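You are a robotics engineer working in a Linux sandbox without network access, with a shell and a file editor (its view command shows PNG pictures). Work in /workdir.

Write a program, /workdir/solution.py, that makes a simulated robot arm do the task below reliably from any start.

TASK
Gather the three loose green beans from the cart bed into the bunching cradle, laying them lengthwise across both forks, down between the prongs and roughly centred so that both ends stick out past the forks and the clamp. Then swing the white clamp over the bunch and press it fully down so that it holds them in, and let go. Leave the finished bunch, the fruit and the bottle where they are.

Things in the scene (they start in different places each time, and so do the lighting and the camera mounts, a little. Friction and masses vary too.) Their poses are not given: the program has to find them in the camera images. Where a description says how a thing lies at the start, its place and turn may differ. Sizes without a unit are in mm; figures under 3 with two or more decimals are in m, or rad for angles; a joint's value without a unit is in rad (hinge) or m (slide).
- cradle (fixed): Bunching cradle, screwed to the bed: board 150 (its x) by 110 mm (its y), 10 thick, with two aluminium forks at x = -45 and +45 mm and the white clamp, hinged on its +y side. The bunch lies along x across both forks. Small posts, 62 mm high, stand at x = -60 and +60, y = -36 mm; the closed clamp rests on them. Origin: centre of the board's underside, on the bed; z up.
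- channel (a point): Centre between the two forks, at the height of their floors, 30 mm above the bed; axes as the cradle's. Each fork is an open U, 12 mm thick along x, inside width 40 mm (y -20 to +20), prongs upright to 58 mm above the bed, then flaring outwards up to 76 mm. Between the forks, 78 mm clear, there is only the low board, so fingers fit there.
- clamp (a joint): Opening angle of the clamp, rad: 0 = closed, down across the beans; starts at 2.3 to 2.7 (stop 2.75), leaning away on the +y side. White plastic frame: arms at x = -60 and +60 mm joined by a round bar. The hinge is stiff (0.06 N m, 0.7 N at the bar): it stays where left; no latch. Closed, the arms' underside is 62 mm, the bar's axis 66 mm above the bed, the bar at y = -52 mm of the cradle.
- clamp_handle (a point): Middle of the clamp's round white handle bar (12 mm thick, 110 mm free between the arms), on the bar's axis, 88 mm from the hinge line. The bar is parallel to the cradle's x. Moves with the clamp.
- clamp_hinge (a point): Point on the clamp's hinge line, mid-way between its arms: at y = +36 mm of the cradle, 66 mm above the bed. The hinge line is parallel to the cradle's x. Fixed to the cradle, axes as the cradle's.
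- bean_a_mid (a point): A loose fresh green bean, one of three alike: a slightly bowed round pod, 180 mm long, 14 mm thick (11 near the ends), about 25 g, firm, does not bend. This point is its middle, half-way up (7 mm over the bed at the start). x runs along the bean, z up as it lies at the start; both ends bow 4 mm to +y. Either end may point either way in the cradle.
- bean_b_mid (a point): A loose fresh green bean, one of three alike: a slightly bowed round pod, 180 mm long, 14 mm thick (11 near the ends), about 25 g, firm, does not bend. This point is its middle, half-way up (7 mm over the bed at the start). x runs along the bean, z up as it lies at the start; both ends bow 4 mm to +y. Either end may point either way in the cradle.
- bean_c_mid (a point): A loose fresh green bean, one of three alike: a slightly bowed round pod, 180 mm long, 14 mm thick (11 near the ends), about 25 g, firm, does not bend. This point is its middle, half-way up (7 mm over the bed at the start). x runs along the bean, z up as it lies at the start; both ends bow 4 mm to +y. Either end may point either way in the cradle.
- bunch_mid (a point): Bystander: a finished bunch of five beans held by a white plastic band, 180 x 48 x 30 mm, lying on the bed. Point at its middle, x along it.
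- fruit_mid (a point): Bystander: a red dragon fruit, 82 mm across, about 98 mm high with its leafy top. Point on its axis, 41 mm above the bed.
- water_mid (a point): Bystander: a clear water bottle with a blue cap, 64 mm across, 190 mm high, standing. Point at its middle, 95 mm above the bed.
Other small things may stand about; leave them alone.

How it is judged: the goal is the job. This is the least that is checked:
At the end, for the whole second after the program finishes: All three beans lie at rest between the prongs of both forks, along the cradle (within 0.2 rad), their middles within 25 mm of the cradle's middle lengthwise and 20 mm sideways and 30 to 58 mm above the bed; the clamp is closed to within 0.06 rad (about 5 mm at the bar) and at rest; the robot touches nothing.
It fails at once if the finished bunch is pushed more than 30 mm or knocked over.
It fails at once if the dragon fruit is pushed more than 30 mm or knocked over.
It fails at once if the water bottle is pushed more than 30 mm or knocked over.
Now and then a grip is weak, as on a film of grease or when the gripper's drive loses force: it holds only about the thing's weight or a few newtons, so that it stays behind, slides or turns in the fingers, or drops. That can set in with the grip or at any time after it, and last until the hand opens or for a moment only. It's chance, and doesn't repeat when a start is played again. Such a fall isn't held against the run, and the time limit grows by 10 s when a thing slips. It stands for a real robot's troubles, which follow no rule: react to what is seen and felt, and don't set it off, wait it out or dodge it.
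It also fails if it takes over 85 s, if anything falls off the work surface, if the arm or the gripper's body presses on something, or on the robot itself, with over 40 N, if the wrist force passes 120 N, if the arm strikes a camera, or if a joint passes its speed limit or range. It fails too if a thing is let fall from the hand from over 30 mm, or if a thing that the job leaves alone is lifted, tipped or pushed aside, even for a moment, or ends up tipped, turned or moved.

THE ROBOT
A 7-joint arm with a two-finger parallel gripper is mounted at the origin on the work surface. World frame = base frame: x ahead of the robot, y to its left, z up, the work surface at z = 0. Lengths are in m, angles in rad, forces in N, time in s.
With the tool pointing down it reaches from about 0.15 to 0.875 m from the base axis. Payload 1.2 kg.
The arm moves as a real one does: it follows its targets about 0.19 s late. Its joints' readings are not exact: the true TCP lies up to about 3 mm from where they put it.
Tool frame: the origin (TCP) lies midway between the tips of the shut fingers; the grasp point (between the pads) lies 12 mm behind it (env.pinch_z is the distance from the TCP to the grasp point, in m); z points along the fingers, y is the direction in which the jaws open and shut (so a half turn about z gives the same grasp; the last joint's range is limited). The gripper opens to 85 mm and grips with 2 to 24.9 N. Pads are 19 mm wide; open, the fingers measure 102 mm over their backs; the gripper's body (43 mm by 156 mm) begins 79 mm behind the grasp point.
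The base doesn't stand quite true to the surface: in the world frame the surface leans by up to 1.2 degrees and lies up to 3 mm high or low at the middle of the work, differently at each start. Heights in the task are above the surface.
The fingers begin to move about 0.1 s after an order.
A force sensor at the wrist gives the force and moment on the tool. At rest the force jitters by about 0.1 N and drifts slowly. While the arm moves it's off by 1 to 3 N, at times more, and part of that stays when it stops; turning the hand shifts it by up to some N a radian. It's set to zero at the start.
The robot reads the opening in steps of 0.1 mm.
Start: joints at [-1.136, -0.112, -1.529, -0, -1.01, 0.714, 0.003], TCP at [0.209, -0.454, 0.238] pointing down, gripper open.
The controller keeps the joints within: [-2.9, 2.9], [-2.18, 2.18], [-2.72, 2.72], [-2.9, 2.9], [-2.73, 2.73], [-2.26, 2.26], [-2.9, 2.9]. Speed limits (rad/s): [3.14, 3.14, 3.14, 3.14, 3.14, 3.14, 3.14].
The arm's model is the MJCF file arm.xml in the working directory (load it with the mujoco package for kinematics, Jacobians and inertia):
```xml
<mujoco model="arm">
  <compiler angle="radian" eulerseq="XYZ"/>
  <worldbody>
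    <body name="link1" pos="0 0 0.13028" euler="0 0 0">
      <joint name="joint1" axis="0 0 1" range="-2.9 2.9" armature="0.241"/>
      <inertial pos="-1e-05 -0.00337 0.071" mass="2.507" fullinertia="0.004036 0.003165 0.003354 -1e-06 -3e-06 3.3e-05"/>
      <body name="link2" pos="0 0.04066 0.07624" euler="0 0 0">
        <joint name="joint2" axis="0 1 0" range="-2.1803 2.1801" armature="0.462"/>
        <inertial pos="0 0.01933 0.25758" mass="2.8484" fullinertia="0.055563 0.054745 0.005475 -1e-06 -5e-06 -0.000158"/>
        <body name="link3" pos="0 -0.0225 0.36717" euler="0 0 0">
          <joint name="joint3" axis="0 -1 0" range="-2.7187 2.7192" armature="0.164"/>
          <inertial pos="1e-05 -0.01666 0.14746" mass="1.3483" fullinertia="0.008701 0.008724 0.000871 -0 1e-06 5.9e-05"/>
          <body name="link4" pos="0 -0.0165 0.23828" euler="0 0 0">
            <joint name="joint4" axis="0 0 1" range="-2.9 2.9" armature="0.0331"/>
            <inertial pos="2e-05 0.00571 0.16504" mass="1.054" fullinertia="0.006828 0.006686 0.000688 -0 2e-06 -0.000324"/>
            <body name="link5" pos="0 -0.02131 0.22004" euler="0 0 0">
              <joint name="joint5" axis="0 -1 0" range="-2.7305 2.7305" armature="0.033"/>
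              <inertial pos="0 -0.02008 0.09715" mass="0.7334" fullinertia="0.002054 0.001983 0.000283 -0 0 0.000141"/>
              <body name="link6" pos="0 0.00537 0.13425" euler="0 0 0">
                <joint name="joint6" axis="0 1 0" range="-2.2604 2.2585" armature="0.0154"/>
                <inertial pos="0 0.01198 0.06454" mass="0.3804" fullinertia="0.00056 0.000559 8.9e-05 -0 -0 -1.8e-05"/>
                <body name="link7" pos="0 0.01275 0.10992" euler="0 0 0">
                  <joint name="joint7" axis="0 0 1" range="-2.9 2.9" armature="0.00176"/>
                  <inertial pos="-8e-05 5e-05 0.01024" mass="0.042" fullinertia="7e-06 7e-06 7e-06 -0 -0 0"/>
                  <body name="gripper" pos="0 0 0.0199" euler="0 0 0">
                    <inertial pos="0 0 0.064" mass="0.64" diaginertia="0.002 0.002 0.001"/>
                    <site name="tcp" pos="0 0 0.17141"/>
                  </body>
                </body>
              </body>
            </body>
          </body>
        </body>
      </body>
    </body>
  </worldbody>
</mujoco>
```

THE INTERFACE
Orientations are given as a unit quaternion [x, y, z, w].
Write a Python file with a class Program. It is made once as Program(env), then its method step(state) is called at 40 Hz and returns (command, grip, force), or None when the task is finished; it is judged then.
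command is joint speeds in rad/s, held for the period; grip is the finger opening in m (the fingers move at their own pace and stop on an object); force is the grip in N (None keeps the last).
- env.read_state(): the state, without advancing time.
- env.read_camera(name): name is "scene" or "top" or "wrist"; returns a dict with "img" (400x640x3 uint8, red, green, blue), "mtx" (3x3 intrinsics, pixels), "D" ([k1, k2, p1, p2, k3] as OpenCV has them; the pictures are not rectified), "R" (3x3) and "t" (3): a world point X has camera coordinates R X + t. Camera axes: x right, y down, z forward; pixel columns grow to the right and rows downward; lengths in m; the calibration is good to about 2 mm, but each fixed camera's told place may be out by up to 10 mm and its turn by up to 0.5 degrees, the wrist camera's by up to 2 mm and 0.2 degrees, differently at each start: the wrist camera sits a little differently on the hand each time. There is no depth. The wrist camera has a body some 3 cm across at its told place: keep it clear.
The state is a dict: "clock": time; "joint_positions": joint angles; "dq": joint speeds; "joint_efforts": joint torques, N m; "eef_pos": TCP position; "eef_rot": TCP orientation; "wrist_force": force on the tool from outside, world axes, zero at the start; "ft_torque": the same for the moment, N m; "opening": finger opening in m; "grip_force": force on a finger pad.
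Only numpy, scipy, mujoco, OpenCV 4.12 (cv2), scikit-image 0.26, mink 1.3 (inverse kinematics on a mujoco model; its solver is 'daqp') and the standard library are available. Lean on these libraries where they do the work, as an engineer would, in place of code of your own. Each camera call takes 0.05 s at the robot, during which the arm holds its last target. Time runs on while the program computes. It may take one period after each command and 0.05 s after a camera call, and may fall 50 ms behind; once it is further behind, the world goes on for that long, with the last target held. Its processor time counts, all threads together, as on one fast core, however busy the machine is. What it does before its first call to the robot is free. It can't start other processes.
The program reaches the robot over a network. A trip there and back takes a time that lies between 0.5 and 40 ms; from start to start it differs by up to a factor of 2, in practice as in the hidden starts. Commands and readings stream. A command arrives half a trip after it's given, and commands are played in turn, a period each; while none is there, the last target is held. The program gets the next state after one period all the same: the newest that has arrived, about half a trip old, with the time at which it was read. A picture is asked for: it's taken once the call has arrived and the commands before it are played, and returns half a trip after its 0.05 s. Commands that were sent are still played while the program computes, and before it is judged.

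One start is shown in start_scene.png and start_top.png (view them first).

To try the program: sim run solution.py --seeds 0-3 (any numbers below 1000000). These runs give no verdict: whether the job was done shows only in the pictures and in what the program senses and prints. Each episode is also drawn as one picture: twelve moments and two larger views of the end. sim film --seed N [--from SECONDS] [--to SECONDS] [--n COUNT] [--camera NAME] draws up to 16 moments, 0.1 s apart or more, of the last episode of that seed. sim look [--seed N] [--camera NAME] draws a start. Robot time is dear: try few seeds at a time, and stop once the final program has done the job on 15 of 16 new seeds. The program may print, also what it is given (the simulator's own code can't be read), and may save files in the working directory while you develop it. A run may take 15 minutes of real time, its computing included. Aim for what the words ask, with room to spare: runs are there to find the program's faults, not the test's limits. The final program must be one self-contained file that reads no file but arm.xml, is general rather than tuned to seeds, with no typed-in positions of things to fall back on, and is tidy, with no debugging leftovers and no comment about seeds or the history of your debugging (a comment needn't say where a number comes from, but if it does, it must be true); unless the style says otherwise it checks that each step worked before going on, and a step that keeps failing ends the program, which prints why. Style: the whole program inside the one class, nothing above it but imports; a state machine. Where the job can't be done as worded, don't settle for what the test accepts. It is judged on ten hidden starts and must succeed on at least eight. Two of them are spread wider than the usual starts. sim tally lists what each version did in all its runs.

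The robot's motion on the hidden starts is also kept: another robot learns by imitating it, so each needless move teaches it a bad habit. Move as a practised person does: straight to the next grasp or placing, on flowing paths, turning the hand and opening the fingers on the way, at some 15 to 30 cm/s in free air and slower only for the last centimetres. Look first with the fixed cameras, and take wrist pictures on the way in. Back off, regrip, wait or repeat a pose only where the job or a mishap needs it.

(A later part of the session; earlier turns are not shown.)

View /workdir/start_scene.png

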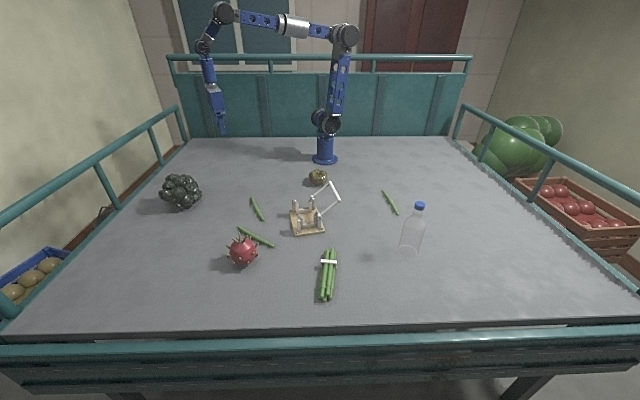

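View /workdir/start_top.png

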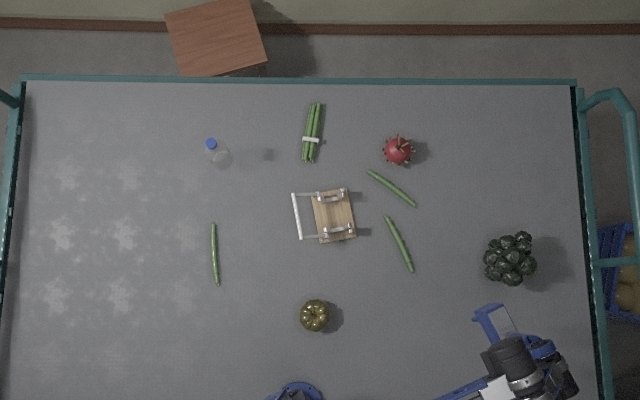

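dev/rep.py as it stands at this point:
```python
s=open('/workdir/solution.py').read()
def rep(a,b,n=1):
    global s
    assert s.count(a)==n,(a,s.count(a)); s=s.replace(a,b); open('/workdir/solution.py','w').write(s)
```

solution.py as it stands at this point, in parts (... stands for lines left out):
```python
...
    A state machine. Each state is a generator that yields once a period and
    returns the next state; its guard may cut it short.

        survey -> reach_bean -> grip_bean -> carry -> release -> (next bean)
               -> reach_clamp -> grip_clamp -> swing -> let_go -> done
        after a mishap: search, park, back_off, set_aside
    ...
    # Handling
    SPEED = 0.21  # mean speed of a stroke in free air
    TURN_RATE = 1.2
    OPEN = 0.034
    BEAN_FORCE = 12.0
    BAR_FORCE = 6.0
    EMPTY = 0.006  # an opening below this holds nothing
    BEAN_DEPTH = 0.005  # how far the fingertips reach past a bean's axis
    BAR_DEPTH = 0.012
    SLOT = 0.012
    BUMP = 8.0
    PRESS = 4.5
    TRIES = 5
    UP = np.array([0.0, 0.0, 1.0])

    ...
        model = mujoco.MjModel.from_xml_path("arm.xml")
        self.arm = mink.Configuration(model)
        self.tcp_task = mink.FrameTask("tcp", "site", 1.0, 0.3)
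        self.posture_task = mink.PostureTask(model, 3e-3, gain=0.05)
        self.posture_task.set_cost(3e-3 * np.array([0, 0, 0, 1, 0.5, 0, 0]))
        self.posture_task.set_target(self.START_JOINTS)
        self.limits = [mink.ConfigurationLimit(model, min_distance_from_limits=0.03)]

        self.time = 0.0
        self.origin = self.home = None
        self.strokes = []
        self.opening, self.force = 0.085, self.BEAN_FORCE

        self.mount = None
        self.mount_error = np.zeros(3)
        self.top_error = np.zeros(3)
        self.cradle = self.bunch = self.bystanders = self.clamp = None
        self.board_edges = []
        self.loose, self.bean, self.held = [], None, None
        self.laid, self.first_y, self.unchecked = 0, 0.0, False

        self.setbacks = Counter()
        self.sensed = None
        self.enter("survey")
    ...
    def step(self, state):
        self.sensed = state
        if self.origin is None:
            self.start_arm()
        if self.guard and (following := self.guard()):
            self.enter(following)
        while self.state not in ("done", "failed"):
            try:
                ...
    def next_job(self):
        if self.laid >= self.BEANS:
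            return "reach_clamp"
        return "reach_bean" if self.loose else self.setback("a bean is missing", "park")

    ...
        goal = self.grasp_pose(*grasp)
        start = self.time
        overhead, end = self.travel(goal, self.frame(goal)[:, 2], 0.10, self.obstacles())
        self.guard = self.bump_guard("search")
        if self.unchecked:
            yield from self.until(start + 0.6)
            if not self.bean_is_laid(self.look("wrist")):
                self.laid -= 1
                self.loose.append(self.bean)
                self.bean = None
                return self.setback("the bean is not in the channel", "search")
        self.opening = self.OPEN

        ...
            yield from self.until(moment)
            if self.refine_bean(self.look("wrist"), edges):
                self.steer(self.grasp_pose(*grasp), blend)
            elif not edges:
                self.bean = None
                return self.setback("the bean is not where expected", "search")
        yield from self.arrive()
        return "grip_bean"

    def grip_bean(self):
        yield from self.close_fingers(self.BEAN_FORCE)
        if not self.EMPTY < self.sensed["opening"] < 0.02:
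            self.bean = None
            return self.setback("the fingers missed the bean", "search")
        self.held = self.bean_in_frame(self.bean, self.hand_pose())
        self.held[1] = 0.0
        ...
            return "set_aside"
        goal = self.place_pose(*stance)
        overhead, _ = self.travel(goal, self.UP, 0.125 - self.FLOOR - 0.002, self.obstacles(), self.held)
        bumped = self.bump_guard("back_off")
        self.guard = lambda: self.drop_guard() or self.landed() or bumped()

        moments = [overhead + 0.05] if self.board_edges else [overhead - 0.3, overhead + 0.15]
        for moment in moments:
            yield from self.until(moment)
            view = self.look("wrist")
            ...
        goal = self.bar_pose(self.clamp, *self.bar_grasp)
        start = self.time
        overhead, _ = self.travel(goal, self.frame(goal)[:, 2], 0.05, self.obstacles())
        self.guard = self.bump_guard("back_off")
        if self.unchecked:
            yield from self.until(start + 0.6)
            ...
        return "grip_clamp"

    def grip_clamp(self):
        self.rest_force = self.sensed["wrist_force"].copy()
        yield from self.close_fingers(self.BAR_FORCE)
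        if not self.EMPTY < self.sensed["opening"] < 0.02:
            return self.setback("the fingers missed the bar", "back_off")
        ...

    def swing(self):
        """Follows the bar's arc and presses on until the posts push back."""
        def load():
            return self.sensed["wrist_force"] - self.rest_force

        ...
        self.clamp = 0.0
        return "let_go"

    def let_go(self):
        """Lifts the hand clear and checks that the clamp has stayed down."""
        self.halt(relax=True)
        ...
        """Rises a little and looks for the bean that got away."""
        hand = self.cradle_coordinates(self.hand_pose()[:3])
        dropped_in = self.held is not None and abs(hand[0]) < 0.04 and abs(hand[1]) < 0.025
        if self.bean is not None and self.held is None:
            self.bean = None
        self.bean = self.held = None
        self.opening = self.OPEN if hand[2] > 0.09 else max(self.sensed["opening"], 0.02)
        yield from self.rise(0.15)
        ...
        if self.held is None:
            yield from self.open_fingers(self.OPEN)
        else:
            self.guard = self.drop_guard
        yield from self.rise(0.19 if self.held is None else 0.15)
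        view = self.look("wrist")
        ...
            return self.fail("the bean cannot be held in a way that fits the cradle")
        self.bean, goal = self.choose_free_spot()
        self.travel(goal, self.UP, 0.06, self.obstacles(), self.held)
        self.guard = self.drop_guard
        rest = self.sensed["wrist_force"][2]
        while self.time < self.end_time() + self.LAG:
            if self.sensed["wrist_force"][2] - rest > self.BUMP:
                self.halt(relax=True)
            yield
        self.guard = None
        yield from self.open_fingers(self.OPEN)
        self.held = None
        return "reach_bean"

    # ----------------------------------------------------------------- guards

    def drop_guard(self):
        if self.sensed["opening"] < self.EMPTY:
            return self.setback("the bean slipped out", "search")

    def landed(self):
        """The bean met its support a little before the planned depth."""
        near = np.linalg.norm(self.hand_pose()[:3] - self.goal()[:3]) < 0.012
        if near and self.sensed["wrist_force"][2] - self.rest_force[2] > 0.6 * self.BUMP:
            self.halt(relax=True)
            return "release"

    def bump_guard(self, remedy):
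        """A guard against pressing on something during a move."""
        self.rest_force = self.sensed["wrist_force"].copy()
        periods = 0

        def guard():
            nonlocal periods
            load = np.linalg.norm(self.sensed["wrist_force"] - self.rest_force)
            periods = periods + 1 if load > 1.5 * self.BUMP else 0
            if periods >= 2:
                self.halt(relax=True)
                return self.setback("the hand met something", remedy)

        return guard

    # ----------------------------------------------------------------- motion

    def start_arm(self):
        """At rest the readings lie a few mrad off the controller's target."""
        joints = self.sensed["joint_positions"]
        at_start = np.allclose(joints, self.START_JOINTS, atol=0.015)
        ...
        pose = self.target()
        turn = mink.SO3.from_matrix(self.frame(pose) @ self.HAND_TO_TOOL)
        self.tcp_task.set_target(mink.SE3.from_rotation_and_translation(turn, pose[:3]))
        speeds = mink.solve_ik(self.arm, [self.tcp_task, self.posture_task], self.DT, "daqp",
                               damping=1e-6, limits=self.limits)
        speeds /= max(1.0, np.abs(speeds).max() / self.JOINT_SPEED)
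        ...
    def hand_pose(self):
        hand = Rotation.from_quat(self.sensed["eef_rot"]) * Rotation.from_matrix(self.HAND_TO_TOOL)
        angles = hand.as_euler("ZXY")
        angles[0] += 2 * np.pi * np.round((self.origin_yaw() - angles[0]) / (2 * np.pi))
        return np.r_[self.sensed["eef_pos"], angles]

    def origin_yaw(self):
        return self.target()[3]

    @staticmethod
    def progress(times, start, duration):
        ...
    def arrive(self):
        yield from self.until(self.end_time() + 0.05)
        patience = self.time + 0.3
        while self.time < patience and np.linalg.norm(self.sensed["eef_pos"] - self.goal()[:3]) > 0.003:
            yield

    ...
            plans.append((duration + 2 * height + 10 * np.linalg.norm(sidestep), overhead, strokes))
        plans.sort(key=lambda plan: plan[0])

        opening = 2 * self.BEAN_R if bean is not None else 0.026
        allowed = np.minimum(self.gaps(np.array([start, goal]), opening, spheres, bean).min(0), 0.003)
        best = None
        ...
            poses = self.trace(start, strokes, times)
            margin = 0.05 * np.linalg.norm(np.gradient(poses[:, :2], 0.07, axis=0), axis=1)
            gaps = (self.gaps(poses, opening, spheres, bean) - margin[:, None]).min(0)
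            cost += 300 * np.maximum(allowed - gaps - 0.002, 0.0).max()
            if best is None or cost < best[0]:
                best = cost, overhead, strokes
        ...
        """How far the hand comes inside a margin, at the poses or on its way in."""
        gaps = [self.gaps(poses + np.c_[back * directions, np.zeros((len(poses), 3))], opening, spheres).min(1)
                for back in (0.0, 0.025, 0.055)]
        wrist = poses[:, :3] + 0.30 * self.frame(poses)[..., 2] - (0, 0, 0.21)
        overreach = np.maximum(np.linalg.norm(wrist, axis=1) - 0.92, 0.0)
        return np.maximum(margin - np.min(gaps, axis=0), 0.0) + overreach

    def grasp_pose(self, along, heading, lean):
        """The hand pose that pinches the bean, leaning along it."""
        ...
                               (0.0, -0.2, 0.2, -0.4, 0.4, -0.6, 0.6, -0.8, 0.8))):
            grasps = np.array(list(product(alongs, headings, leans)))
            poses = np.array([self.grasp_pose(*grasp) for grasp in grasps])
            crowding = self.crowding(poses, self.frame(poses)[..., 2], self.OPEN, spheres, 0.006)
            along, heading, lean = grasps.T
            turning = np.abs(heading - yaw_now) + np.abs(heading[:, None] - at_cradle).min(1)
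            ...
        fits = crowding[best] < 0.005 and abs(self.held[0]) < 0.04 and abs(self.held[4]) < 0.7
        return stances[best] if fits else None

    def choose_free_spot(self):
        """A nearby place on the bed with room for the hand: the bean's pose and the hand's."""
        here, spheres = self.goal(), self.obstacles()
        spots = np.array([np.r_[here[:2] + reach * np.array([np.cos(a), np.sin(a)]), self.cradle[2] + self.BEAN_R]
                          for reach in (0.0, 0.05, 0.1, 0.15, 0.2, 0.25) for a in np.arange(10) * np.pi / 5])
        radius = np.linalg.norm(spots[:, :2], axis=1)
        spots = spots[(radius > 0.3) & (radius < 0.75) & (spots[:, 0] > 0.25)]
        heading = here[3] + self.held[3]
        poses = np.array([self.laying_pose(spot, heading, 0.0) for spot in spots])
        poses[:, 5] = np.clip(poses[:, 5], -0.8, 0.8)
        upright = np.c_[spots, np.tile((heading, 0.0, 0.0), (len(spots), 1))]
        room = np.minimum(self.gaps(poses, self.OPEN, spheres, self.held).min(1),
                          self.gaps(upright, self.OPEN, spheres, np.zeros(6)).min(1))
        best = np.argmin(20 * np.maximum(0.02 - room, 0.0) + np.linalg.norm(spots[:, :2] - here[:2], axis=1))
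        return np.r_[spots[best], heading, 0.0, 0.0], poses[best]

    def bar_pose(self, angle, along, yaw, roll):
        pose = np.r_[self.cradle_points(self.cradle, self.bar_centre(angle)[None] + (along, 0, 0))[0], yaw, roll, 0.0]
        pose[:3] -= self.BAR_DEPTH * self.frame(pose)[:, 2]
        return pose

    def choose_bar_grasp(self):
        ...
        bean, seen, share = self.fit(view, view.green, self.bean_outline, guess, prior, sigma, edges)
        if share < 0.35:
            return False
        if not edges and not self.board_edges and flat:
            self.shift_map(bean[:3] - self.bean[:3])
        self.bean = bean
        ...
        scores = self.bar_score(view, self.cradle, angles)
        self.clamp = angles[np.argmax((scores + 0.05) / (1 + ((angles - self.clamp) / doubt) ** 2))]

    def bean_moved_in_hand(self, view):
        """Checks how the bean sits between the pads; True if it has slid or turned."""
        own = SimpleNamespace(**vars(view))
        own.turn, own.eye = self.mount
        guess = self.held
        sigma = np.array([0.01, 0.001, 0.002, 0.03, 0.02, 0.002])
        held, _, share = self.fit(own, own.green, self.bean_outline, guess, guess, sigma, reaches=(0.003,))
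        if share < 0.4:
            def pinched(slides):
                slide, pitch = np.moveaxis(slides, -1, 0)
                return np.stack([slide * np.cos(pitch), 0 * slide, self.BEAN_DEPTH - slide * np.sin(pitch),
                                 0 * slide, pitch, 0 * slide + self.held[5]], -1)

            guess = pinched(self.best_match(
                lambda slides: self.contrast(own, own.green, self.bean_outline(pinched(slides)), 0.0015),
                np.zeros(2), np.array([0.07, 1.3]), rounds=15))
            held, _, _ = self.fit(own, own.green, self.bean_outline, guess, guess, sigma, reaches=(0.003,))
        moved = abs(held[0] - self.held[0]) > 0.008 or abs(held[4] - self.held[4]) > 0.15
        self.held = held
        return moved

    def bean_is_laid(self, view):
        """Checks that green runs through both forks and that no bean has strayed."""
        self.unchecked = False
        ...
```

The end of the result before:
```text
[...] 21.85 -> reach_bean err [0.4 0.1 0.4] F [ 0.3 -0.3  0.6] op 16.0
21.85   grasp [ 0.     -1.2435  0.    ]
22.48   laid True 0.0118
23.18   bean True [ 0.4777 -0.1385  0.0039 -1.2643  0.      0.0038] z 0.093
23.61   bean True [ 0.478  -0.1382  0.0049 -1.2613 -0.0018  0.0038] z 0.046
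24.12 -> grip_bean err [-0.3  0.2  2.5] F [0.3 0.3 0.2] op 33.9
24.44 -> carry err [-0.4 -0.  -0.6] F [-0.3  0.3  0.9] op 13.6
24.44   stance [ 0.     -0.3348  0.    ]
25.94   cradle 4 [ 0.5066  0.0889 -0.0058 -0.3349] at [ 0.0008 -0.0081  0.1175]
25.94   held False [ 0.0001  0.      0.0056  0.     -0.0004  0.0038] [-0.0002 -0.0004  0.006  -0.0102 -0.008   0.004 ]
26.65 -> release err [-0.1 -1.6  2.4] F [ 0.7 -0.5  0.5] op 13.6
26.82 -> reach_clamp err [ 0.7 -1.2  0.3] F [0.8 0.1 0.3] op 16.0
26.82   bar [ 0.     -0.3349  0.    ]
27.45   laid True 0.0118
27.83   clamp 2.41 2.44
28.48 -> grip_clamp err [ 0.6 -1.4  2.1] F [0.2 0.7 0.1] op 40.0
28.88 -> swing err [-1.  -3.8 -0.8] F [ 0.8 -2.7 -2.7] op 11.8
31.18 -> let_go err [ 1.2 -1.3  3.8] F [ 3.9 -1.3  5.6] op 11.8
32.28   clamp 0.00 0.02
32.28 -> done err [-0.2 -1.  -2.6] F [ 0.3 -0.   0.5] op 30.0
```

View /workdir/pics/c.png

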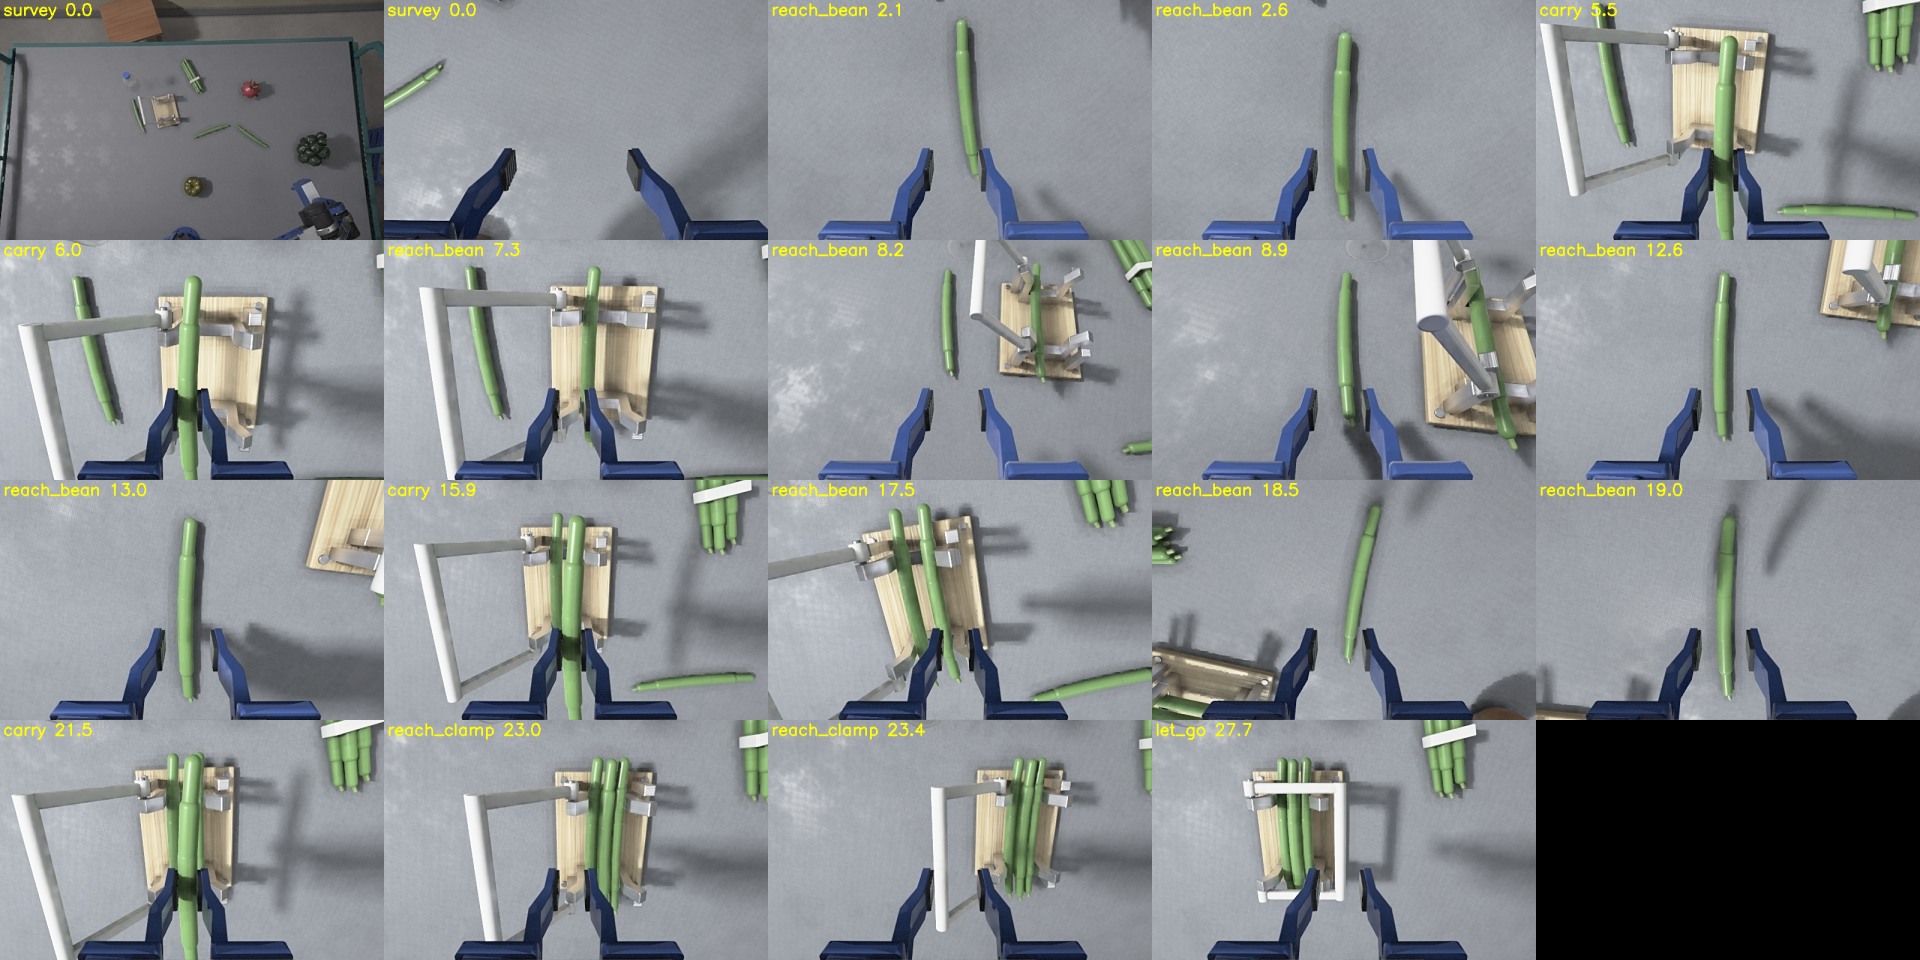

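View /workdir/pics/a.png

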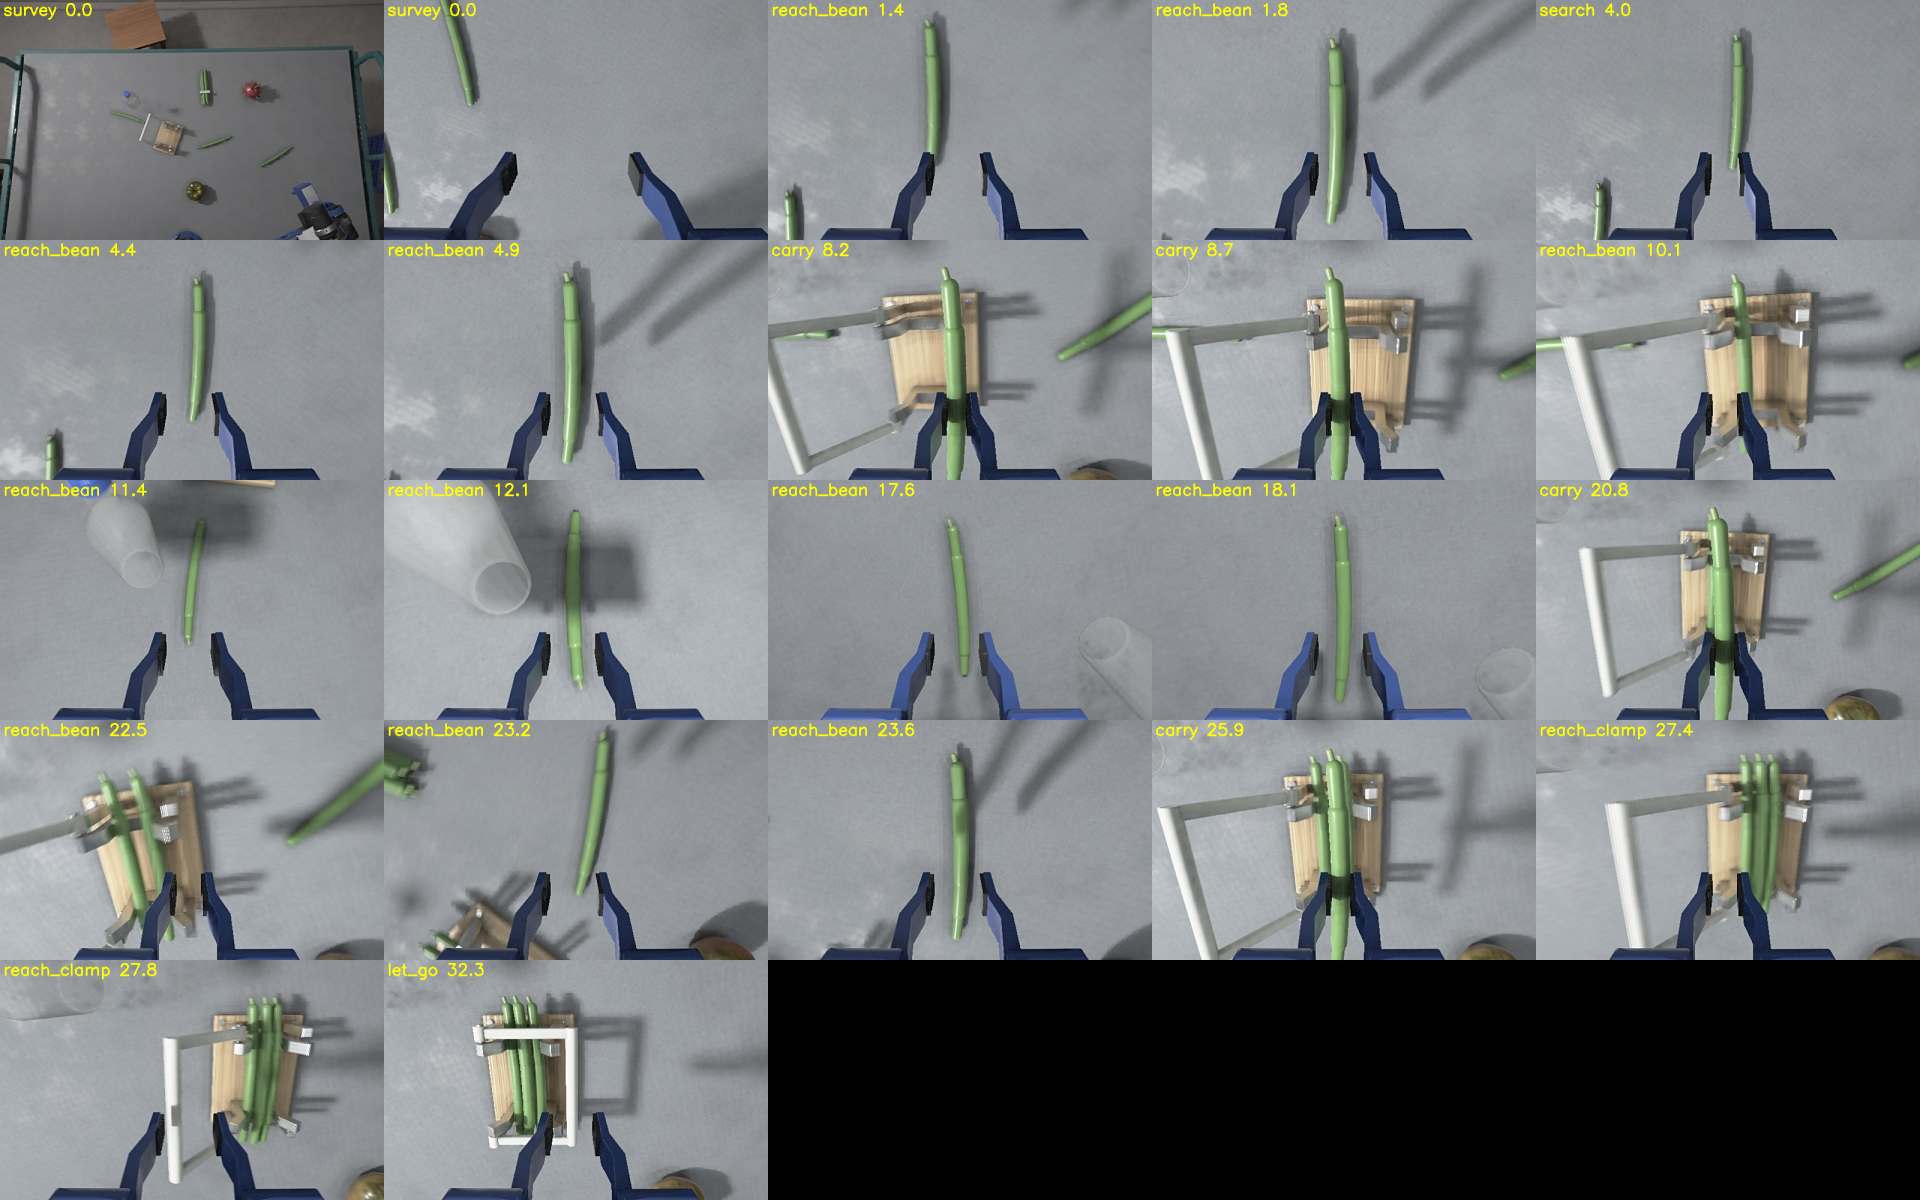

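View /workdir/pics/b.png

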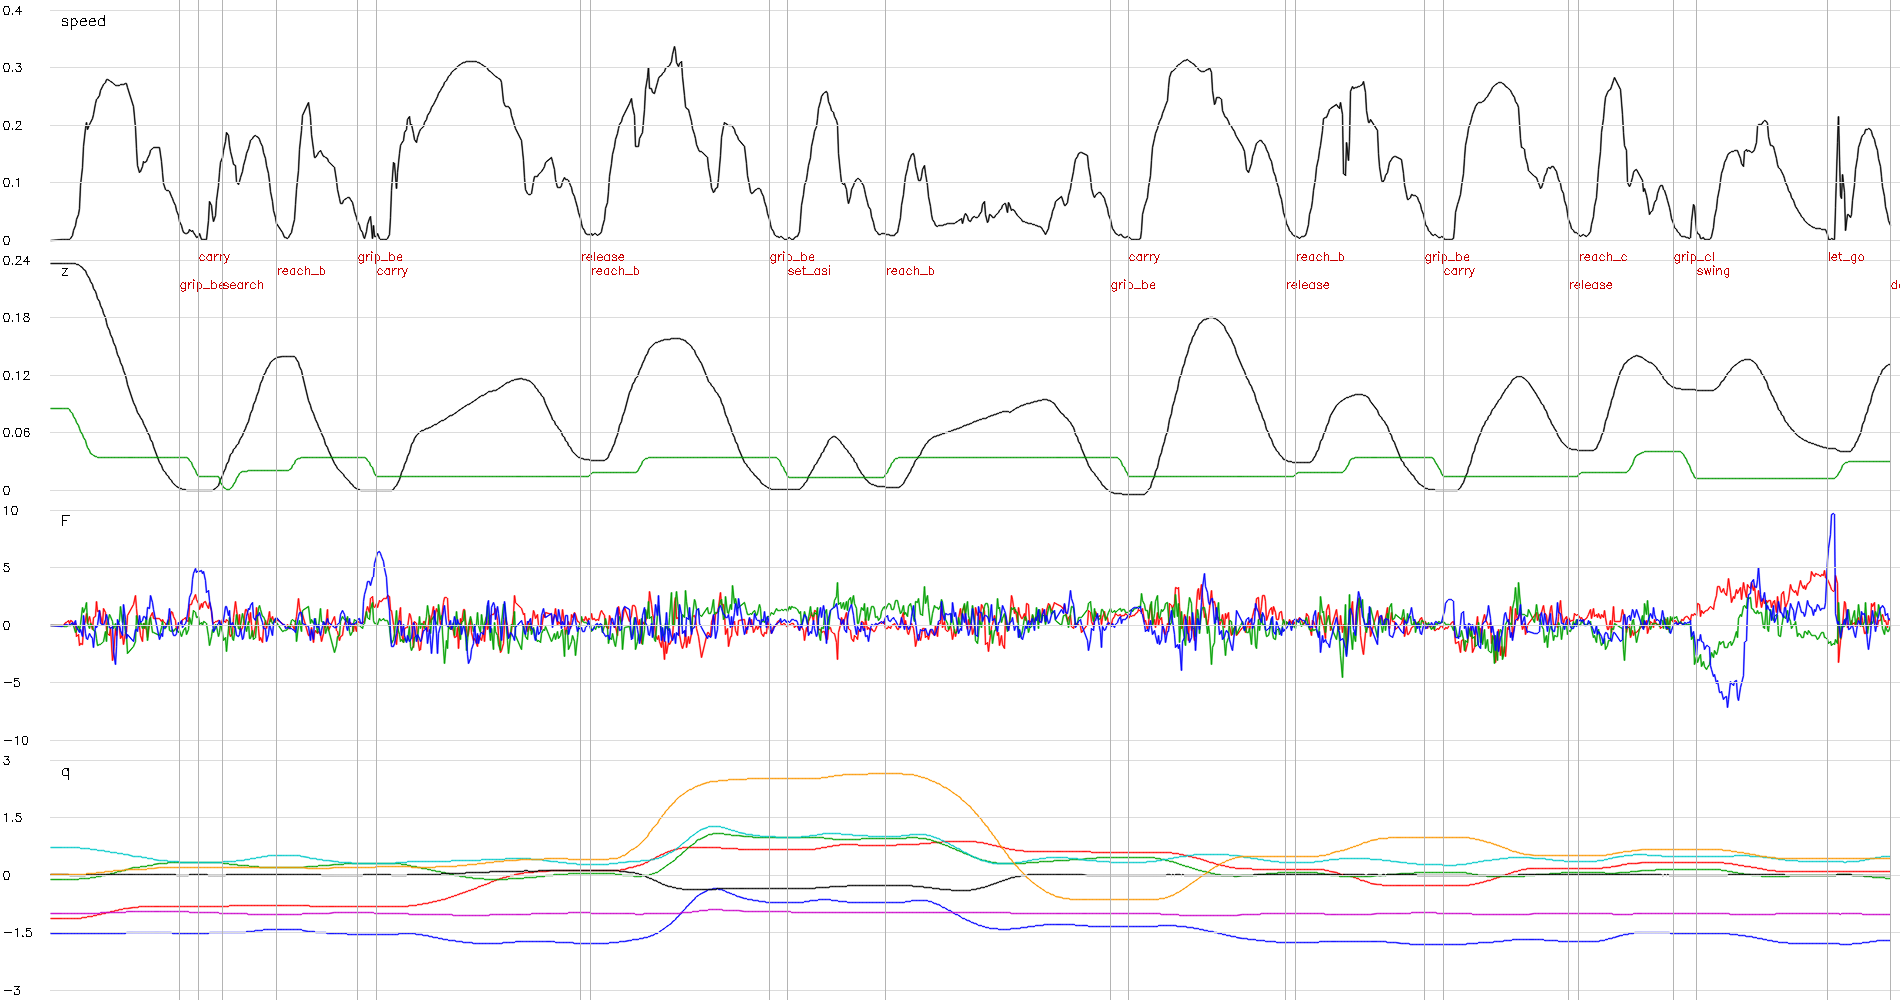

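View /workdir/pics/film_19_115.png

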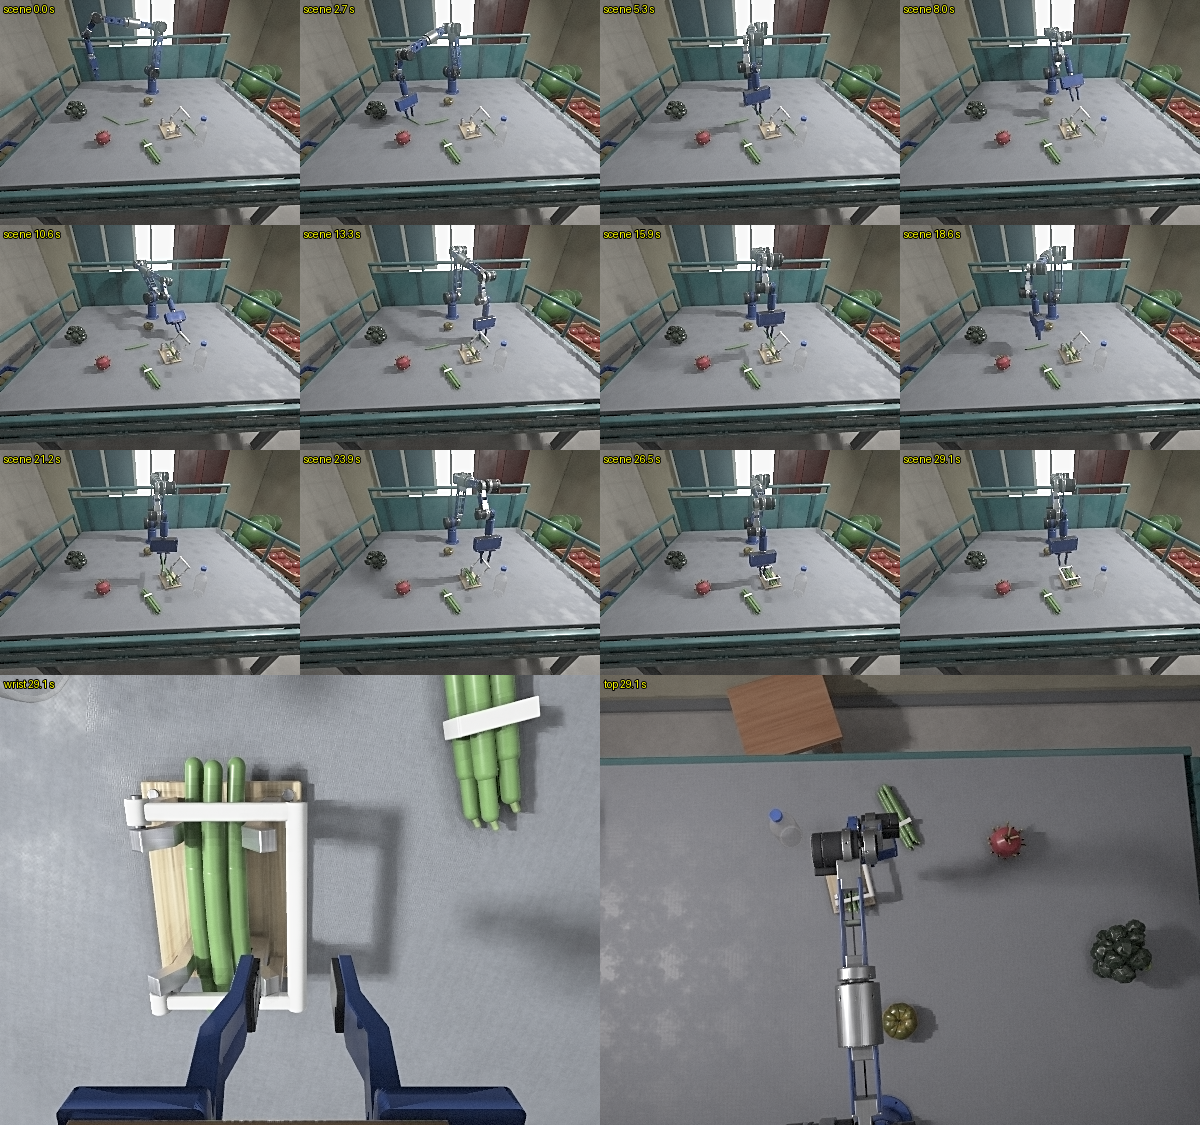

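```bash
cd /workdir; python - <<'E'
import sys; sys.path.insert(0,'dev')
from rep import rep
import rep as R
rep("BEAN_DEPTH = 0.005 ","BEAN_DEPTH = 0.0045 ")
rep("    OPEN = 0.034\n","    OPEN = 0.034\n    NARROW = 0.026\n")
rep("    BUMP = 8.0\n    PRESS = 4.5\n","    TOUCH = 4.0\n    BUMP = 12.0\n")
rep('''        self.posture_task = mink.PostureTask(model, 3e-3, gain=0.05)
        self.posture_task.set_cost(3e-3 * np.array([0, 0, 0, 1, 0.5, 0, 0]))
        self.posture_task.set_target(self.START_JOINTS)
''','''        self.posture_task = mink.PostureTask(model, 3e-3 * np.array([0, 0, 0, 1, 1, 0, 0]), gain=0.1)
''')
rep('''        speeds = mink.solve_ik(''','''        # The forearm stays unrolled, and joints 3 and 5 straighten together.
        self.posture_task.set_target(self.START_JOINTS * self.arm.q[2] / self.START_JOINTS[2])
        speeds = mink.solve_ik(''')
rep('''        self.opening, self.force = 0.085, self.BEAN_FORCE
''','''        self.opening, self.force = 0.085, self.BEAN_FORCE
        self.rest_force = np.zeros(3)
        self.load = np.zeros(3)
''')
rep('''        self.laid, self.first_y, self.unchecked = 0, 0.0, False
''','''        self.laid, self.first_y, self.unchecked = 0, 0.0, False
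        self.bar_grasp, self.pressed = None, False
''')
rep('''            self.start_arm()
        if self.guard''','''            self.start_arm()
        self.feel()
        if self.guard''')
rep('''self.guard = self.bump_guard("search")''','''self.guard = lambda: self.bumped("search")''')
rep('''self.guard = self.bump_guard("back_off")''','''self.guard = lambda: self.bumped("back_off")''')
rep('''        bumped = self.bump_guard("back_off")
        self.guard = lambda: self.drop_guard() or self.landed() or bumped()

        moments = [overhead + 0.05] if self.board_edges else [overhead - 0.3, overhead + 0.15]
''','''        self.guard = lambda: self.dropped() or self.landed() or self.bumped("back_off")

        moments = [overhead - 0.2] if self.board_edges else [overhead - 0.3, overhead + 0.15]
''')
rep("self.guard = self.drop_guard","self.guard = self.dropped",2)
rep("def drop_guard","def dropped")
rep('''                return self.setback("the bean is not where expected", "search")
''','''                return self.setback("the bean is not where expected", "search")
        self.opening = self.NARROW
''')
rep("        self.rest_force = self.sensed[\"wrist_force\"].copy()\n        yield from self.close","        yield from self.close")
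s=R.s
a=s.index('        def load():'); b=s.index('    def let_go')
rep(s[a:b],'''        self.guard = self.bar_lost
        self.halt()
        along, yaw, roll = self.bar_grasp
        start, rate, drag, self.pressed = self.clamp, 0.0, 1.0, False
        while self.clamp > -0.22 and not self.pressed:
            rate = min(rate + 5.0 * self.DT, 1.9, 0.2 + 3.5 * max(self.clamp, 0.0))
            self.clamp -= rate * self.DT
            lean = roll * np.clip(self.clamp / max(start, 0.5), 0.0, 1.0)
            self.origin = self.bar_pose(self.clamp, along, yaw, lean)
            yield
            if self.clamp > 0.1:
                drag += 0.15 * (np.clip(self.load[2], 0.0, 2.5) - drag)
            else:
                self.pressed = self.load[2] > drag + 0.8 * self.TOUCH
        self.clamp = 0.0
        return "let_go"

''')
rep('''        rest = self.sensed["wrist_force"][2]
        while self.time < self.end_time() + self.LAG:
            if self.sensed["wrist_force"][2] - rest > self.BUMP:
                self.halt(relax=True)
            yield
        self.guard = None
''','''        while self.time < self.end_time() + self.LAG and self.load[2] < self.BUMP:
            yield
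        self.halt(relax=True)
        self.guard = None
''')
s=R.s
a=s.index('    def landed'); b=s.index('    # ----------------------------------------------------------------- motion')
rep(s[a:b],'''    def landed(self):
        """The bean met its support a little before the planned depth."""
        if self.distance_to(self.goal()) < 0.012 and self.load[2] > self.TOUCH:
            self.halt(relax=True)
            return "release"

    def bumped(self, remedy):
        if self.distance_to(self.origin) > 0.005 and np.linalg.norm(self.load) > self.BUMP:
            self.halt(relax=True)
            return self.setback("the hand met something", remedy)

    def bar_lost(self):
        if self.sensed["opening"] < self.EMPTY:
            return self.setback("the bar slipped out", "back_off")
        if np.linalg.norm(self.load) > 2.5 * self.BUMP:
            self.halt(relax=True)
            return self.setback("the clamp jams", "back_off")

    def feel(self):
        """Smooths the wrist force and takes off the sensor's offset, learnt in free air."""
        force = self.sensed["wrist_force"]
        if self.strokes and min(self.distance_to(self.origin), self.distance_to(self.goal())) > 0.03:
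            self.rest_force += 0.06 * np.clip(force - self.rest_force, -2.0, 2.0)
        self.load += 0.6 * (force - self.rest_force - self.load)

''')
rep('''(self.origin_yaw() - angles[0])''','''(self.target()[3] - angles[0])''')
rep('''    def origin_yaw(self):
        return self.target()[3]
''','''    def distance_to(self, pose):
        return np.linalg.norm(self.sensed["eef_pos"] - pose[:3])
''')
rep('''np.linalg.norm(self.sensed["eef_pos"] - self.goal()[:3]) > 0.003''','''self.distance_to(self.goal()) > 0.003''')
rep('''        if self.bean is not None and self.held is None:
            self.bean = None
''','')
rep('''            elif not edges:
                self.bean = None
''','''            elif not edges:
''')
rep('''            self.bean = None
            return self.setback("the fingers missed the bean"''','''            return self.setback("the fingers missed the bean"''')
rep('''                self.loose.append(self.bean)
                self.bean = None
''','''                self.loose.append(self.bean)
''')
rep("if not edges and not self.board_edges and flat:","if not self.top_error.any():")
rep("< 2.4]","< 2.55]")
rep('''        wrist = poses[:, :3] + 0.30 * self.frame(poses)[..., 2] - (0, 0, 0.21)
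        overreach = np.maximum(np.linalg.norm(wrist, axis=1) - 0.92, 0.0)
        return np.maximum(margin - np.min(gaps, axis=0), 0.0) + overreach
''','''        return np.maximum(margin - np.min(gaps, axis=0), 0.0) + self.overreach(poses, 0.87)

    def overreach(self, poses, reach):
        """By how much joint 6 would lie too far from the shoulder."""
        wrist = poses[:, :3] + 0.301 * self.frame(poses)[..., 2] - 0.207 * self.UP
        return np.maximum(np.linalg.norm(wrist, axis=1) - reach, 0.0)
''')
rep("cost += 300 * np.maximum(allowed - gaps - 0.002, 0.0).max()","cost += 300 * np.maximum(allowed - gaps - 0.002, 0.0).max() + 30 * self.overreach(poses, 0.93).max()")
rep("bean is not None else 0.026","bean is not None else self.NARROW")
rep("self.frame(poses)[..., 2], self.OPEN, spheres, 0.006)","self.frame(poses)[..., 2], self.NARROW, spheres, 0.006)")
s=R.s
a=s.index('    def choose_free_spot'); b=s.index('    def bar_pose')
rep(s[a:b],'''    def choose_free_spot(self):
        """A nearby place on the bed with room for the hand: the bean's pose and the hand's."""
        here, spheres = self.goal(), self.obstacles()
        heading = here[3] + self.held[3]
        turn = np.clip(np.arctan2(here[1], here[0]) - heading, -1.2, 1.2)
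        spots = np.array([(here[0] + reach * np.cos(way), here[1] + reach * np.sin(way), self.cradle[2] + self.BEAN_R,
                           heading + share * turn, 0.0, 0.0)
                          for reach, way, share in product(np.arange(1, 6) * 0.05, np.arange(10) * np.pi / 5, (0, 1))])
        radius = np.linalg.norm(spots[:, :2], axis=1)
        bearing = np.abs(spots[:, 3] - np.arctan2(spots[:, 1], spots[:, 0]))
        spots = spots[(radius < 0.75) & (spots[:, 0] > 0.25) & (bearing < 2.4)]
        poses = np.array([self.laying_pose(spot[:3], spot[3], 0.0) for spot in spots])
        poses[:, 5] = np.clip(poses[:, 5], -0.8, 0.8)
        room = np.minimum(self.gaps(poses, self.OPEN, spheres, self.held).min(1),
                          self.gaps(spots, self.OPEN, spheres, np.zeros(6)).min(1))
        detour = np.linalg.norm(spots[:, None, :2] - np.array([here[:2], self.cradle[:2]]), axis=2) @ (1.0, 0.5)
        best = np.argmin(20 * (np.maximum(0.02 - room, 0.0) + self.overreach(poses, 0.87)) + detour)
        return spots[best], poses[best]

''')
s=R.s
a=s.index('    def bean_moved_in_hand'); b=s.index('    def bean_is_laid')
rep(s[a:b],'''    def bean_moved_in_hand(self, view):
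        """Checks how the bean sits between the pads; True if it has slid or turned."""
        own = SimpleNamespace(**vars(view))
        own.turn, own.eye = self.mount

        def pinched(slips):
            slide, pitch = np.moveaxis(slips, -1, 0)
            return np.stack([slide * np.cos(pitch), 0 * slide, self.BEAN_DEPTH - slide * np.sin(pitch),
                             0 * slide, pitch, 0 * slide + self.held[5]], -1)

        def score(beans):
            return self.contrast(own, own.green, self.bean_outline(beans), 0.0015)

        sigma = np.array([0.01, 0.001, 0.002, 0.03, 0.02, 0.002])
        slipped = pinched(self.best_match(lambda slips: score(pinched(slips)), np.zeros(2), np.array([0.06, 1.3]), 12))
        kept, slipped = (self.fit(own, own.green, self.bean_outline, guess, guess, sigma, reaches=(0.003,))[0]
                         for guess in (self.held, slipped))
        scores = score(np.array([kept, slipped]))
        before, self.held = self.held, slipped if scores[1] > scores[0] + 0.06 else kept
        return abs(self.held[0] - before[0]) > 0.008 or abs(self.held[4] - before[4]) > 0.15

''')
E
cat > dev/mock.py <<'E'
"""Kinematic stand-in: random layouts, perfect perception, checks clearance, IK and joint speeds."""
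import sys,time,numpy as np,mujoco,io,contextlib
sys.path.insert(0,'.')
import solution
from scipy.spatial.transform import Rotation as Ro
from itertools import product
from multiprocessing import Pool
def seg(b,n=19): return b[:2]+np.outer(np.linspace(-.088,.088,n),[np.cos(b[3]),np.sin(b[3])])
def layout(seed):
    r=np.random.default_rng(seed); k=1.35 if seed%3==0 else 1
    U=lambda c,h: c+k*h*r.uniform(-1,1)
    while True:
        cr=np.array([U(.575,.11),U(0,.13),0,U(0,.35)]); bot=np.array([U(.71,.045),U(.26,.055)]); fr=np.array([U(.73,.045),U(-.28,.05)]); bu=np.array([U(.8,.04),U(-.03,.08),.007,U(0,.35)])
        beans=[np.array([U(x,hx),U(y,hy),.007,r.uniform(-1.57,1.57),0,0]) for x,hx,y,hy in((.53,.13,-.2,.1),(.49,.1,-.39,.08),(.51,.14,.35,.11))]
        P=solution.Program.cradle_points
        board=P(cr,np.array(list(product(np.linspace(-.075,.075,11),np.linspace(-.055,.055,9),[0]))))[:,:2]
        S=[(board,0),(bot[None],.032),(fr[None],.041),(seg(bu),.024),(np.array([[.38,-.68]]),.075),(np.array([[.23,-.05]]),.045)]+[(seg(b),.007) for b in beans]
        bar=P(cr,np.array([[x,.115,0] for x in np.linspace(-.065,.065,7)]))[:,:2]
        if np.linalg.norm(bar-bot,axis=1).min()<.04: continue
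        if all(np.linalg.norm(a[:,None]-b,axis=2).min()-ra-rb>.012 for i,(a,ra) in enumerate(S) for b,rb in S[:i]): return cr,bot,fr,bu,beans,r.uniform(2.3,2.7)
class M(solution.Program):
    def survey(s):
        cr,bot,fr,bu,beans,ang=s.L; s.cradle,s.bunch,s.loose,s.clamp=cr,bu,list(beans),ang; s.board_edges=[1]
        sp=[(*p,.023) for p in s.cradle_points(bu,np.array(list(product(np.linspace(-.08,.08,7),(-.01,.01),(.008,)))))]
        sp+=[(*fr,.041,.054),(*fr,.082,.03)]+[(*bot,z,.045) for z in np.linspace(.015,.125,6)]+[(*bot,.15,.036),(*bot,.178,.03),(.38,-.68,.06,.087),(.23,-.05,.036,.057)]
        s.bystanders=np.array(sp); return s.next_job(); yield
    def look(s,n): return None
    def refine_bean(s,v,e): e.append(1); return True
    def refine_cradle(s,v): pass
    def refine_clamp(s,v,doubt): pass
    def bean_moved_in_hand(s,v): return False
    def bean_is_laid(s,v): s.unchecked=False; s.first_y=.012; return True
    def choose_grasp(s): g=super().choose_grasp(); s.G.append((round(float(g[0]),3),float(g[2]))); return g
def run(seed):
    p=M(None); p.L=layout(seed); p.G=[]; m=mujoco.MjModel.from_xml_path('arm.xml'); d=mujoco.MjData(m)
    q=p.START_JOINTS.copy(); H=[q.copy()]*5; op=.085; t=0; gb=gc=1; vmax=ike=cpu=0; qm=np.zeros(7); wb=wc=''
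    out=io.StringIO()
    while t<85:
        d.qpos[:]=q; mujoco.mj_kinematics(m,d)
        st=dict(clock=t,joint_positions=q.copy(),eef_pos=d.site_xpos[0].copy(),eef_rot=Ro.from_matrix(d.site_xmat[0].reshape(3,3)).as_quat(),wrist_force=np.array([0,0,9.*(p.state=='swing' and p.clamp<-.05)]),opening=op,grip_force=20*(op<.0141))
        t0=time.process_time()
        with contextlib.redirect_stdout(out): r=p.step(st)
        cpu=max(cpu,time.process_time()-t0)
        if r is None: break
        H.append(H[-1]+r[0]*.025); dq=(H[-5]-q)*.21; q+=dq; vmax=max(vmax,abs(dq).max()/.025); qm=np.maximum(qm,abs(q))
        op+=np.clip(max(r[1],.0138)-op,-.003,.003); t+=.025
        ike=max(ike,np.linalg.norm(p.arm.get_transform_frame_to_world('tcp','site').translation()-p.target()[:3]))
        if int(t*40)%2==0:
            h=p.hand_pose()[None]; g=p.gaps(h,op,p.bystanders,p.held).min()+.009
            if g<gb: gb,wb=g,p.state
            if p.state in('reach_bean','carry','set_aside'):
                o=p.obstacles(); o=o[:len(o)-len(p.bystanders)-12*len(p.loose)]; g=p.gaps(h,op,o,p.held).min()
                if g<gc: gc,wc=g,p.state
    return seed,p.state,t,gb*1e3,wb,gc*1e3,wc,vmax,ike*1e3,qm[6],cpu,p.setbacks['regrasp'],p.G,out.getvalue().strip()
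if __name__=='__main__':
    R=Pool(4).map(run,range(int(sys.argv[1])))
    for r in R:
        if r[1]!='done' or r[3]<8 or r[5]<-3 or r[7]>2.1 or r[8]>3 or r[9]>2.75 or r[10]>.15 or r[11]>1: print('%d %s t%.0f by %.0f %s cr %.0f %s v%.1f ik%.1f j7 %.2f cpu %.2f rg%d %s %s'%r)
    print('mean t',np.mean([r[2] for r in R]),'regrasp',np.mean([r[11]>0 for r in R if r[0]%3]),np.mean([r[11]>0 for r in R if r[0]%3==0]),'cpu',np.percentile([r[10] for r in R],[50,90,100]))
E
OMP_NUM_THREADS=1 OPENBLAS_NUM_THREADS=1 python dev/mock.py 300
```

```text
18 done t25 by 18 set_aside cr 1 carry v2.4 ik5.9 j7 1.58 cpu 0.03 rg1 [(0.0, 0.0), (0.024, -0.8), (0.0, 0.0), (0.0, 0.0)] Bunch clamped after 24.7 s.
93 done t20 by 24 carry cr -11 carry v1.1 ik0.1 j7 0.97 cpu 0.05 rg0 [(0.0, 0.0), (0.0, 0.0), (0.0, 0.0)] Bunch clamped after 20.2 s.
111 done t20 by 39 reach_bean cr -12 carry v1.8 ik0.1 j7 1.49 cpu 0.06 rg0 [(0.0, 0.0), (0.0, -0.4), (0.0, 0.0)] Bunch clamped after 20.4 s.
174 done t22 by -5 let_go cr 1 carry v0.6 ik0.1 j7 0.54 cpu 0.01 rg0 [(0.0, 0.0), (0.0, 0.0), (0.0, 0.0)] Bunch clamped after 21.8 s.
mean t 21.144749999999867 regrasp 0.03 0.01 cpu [0.01614312 0.03608978 0.06171221]
```

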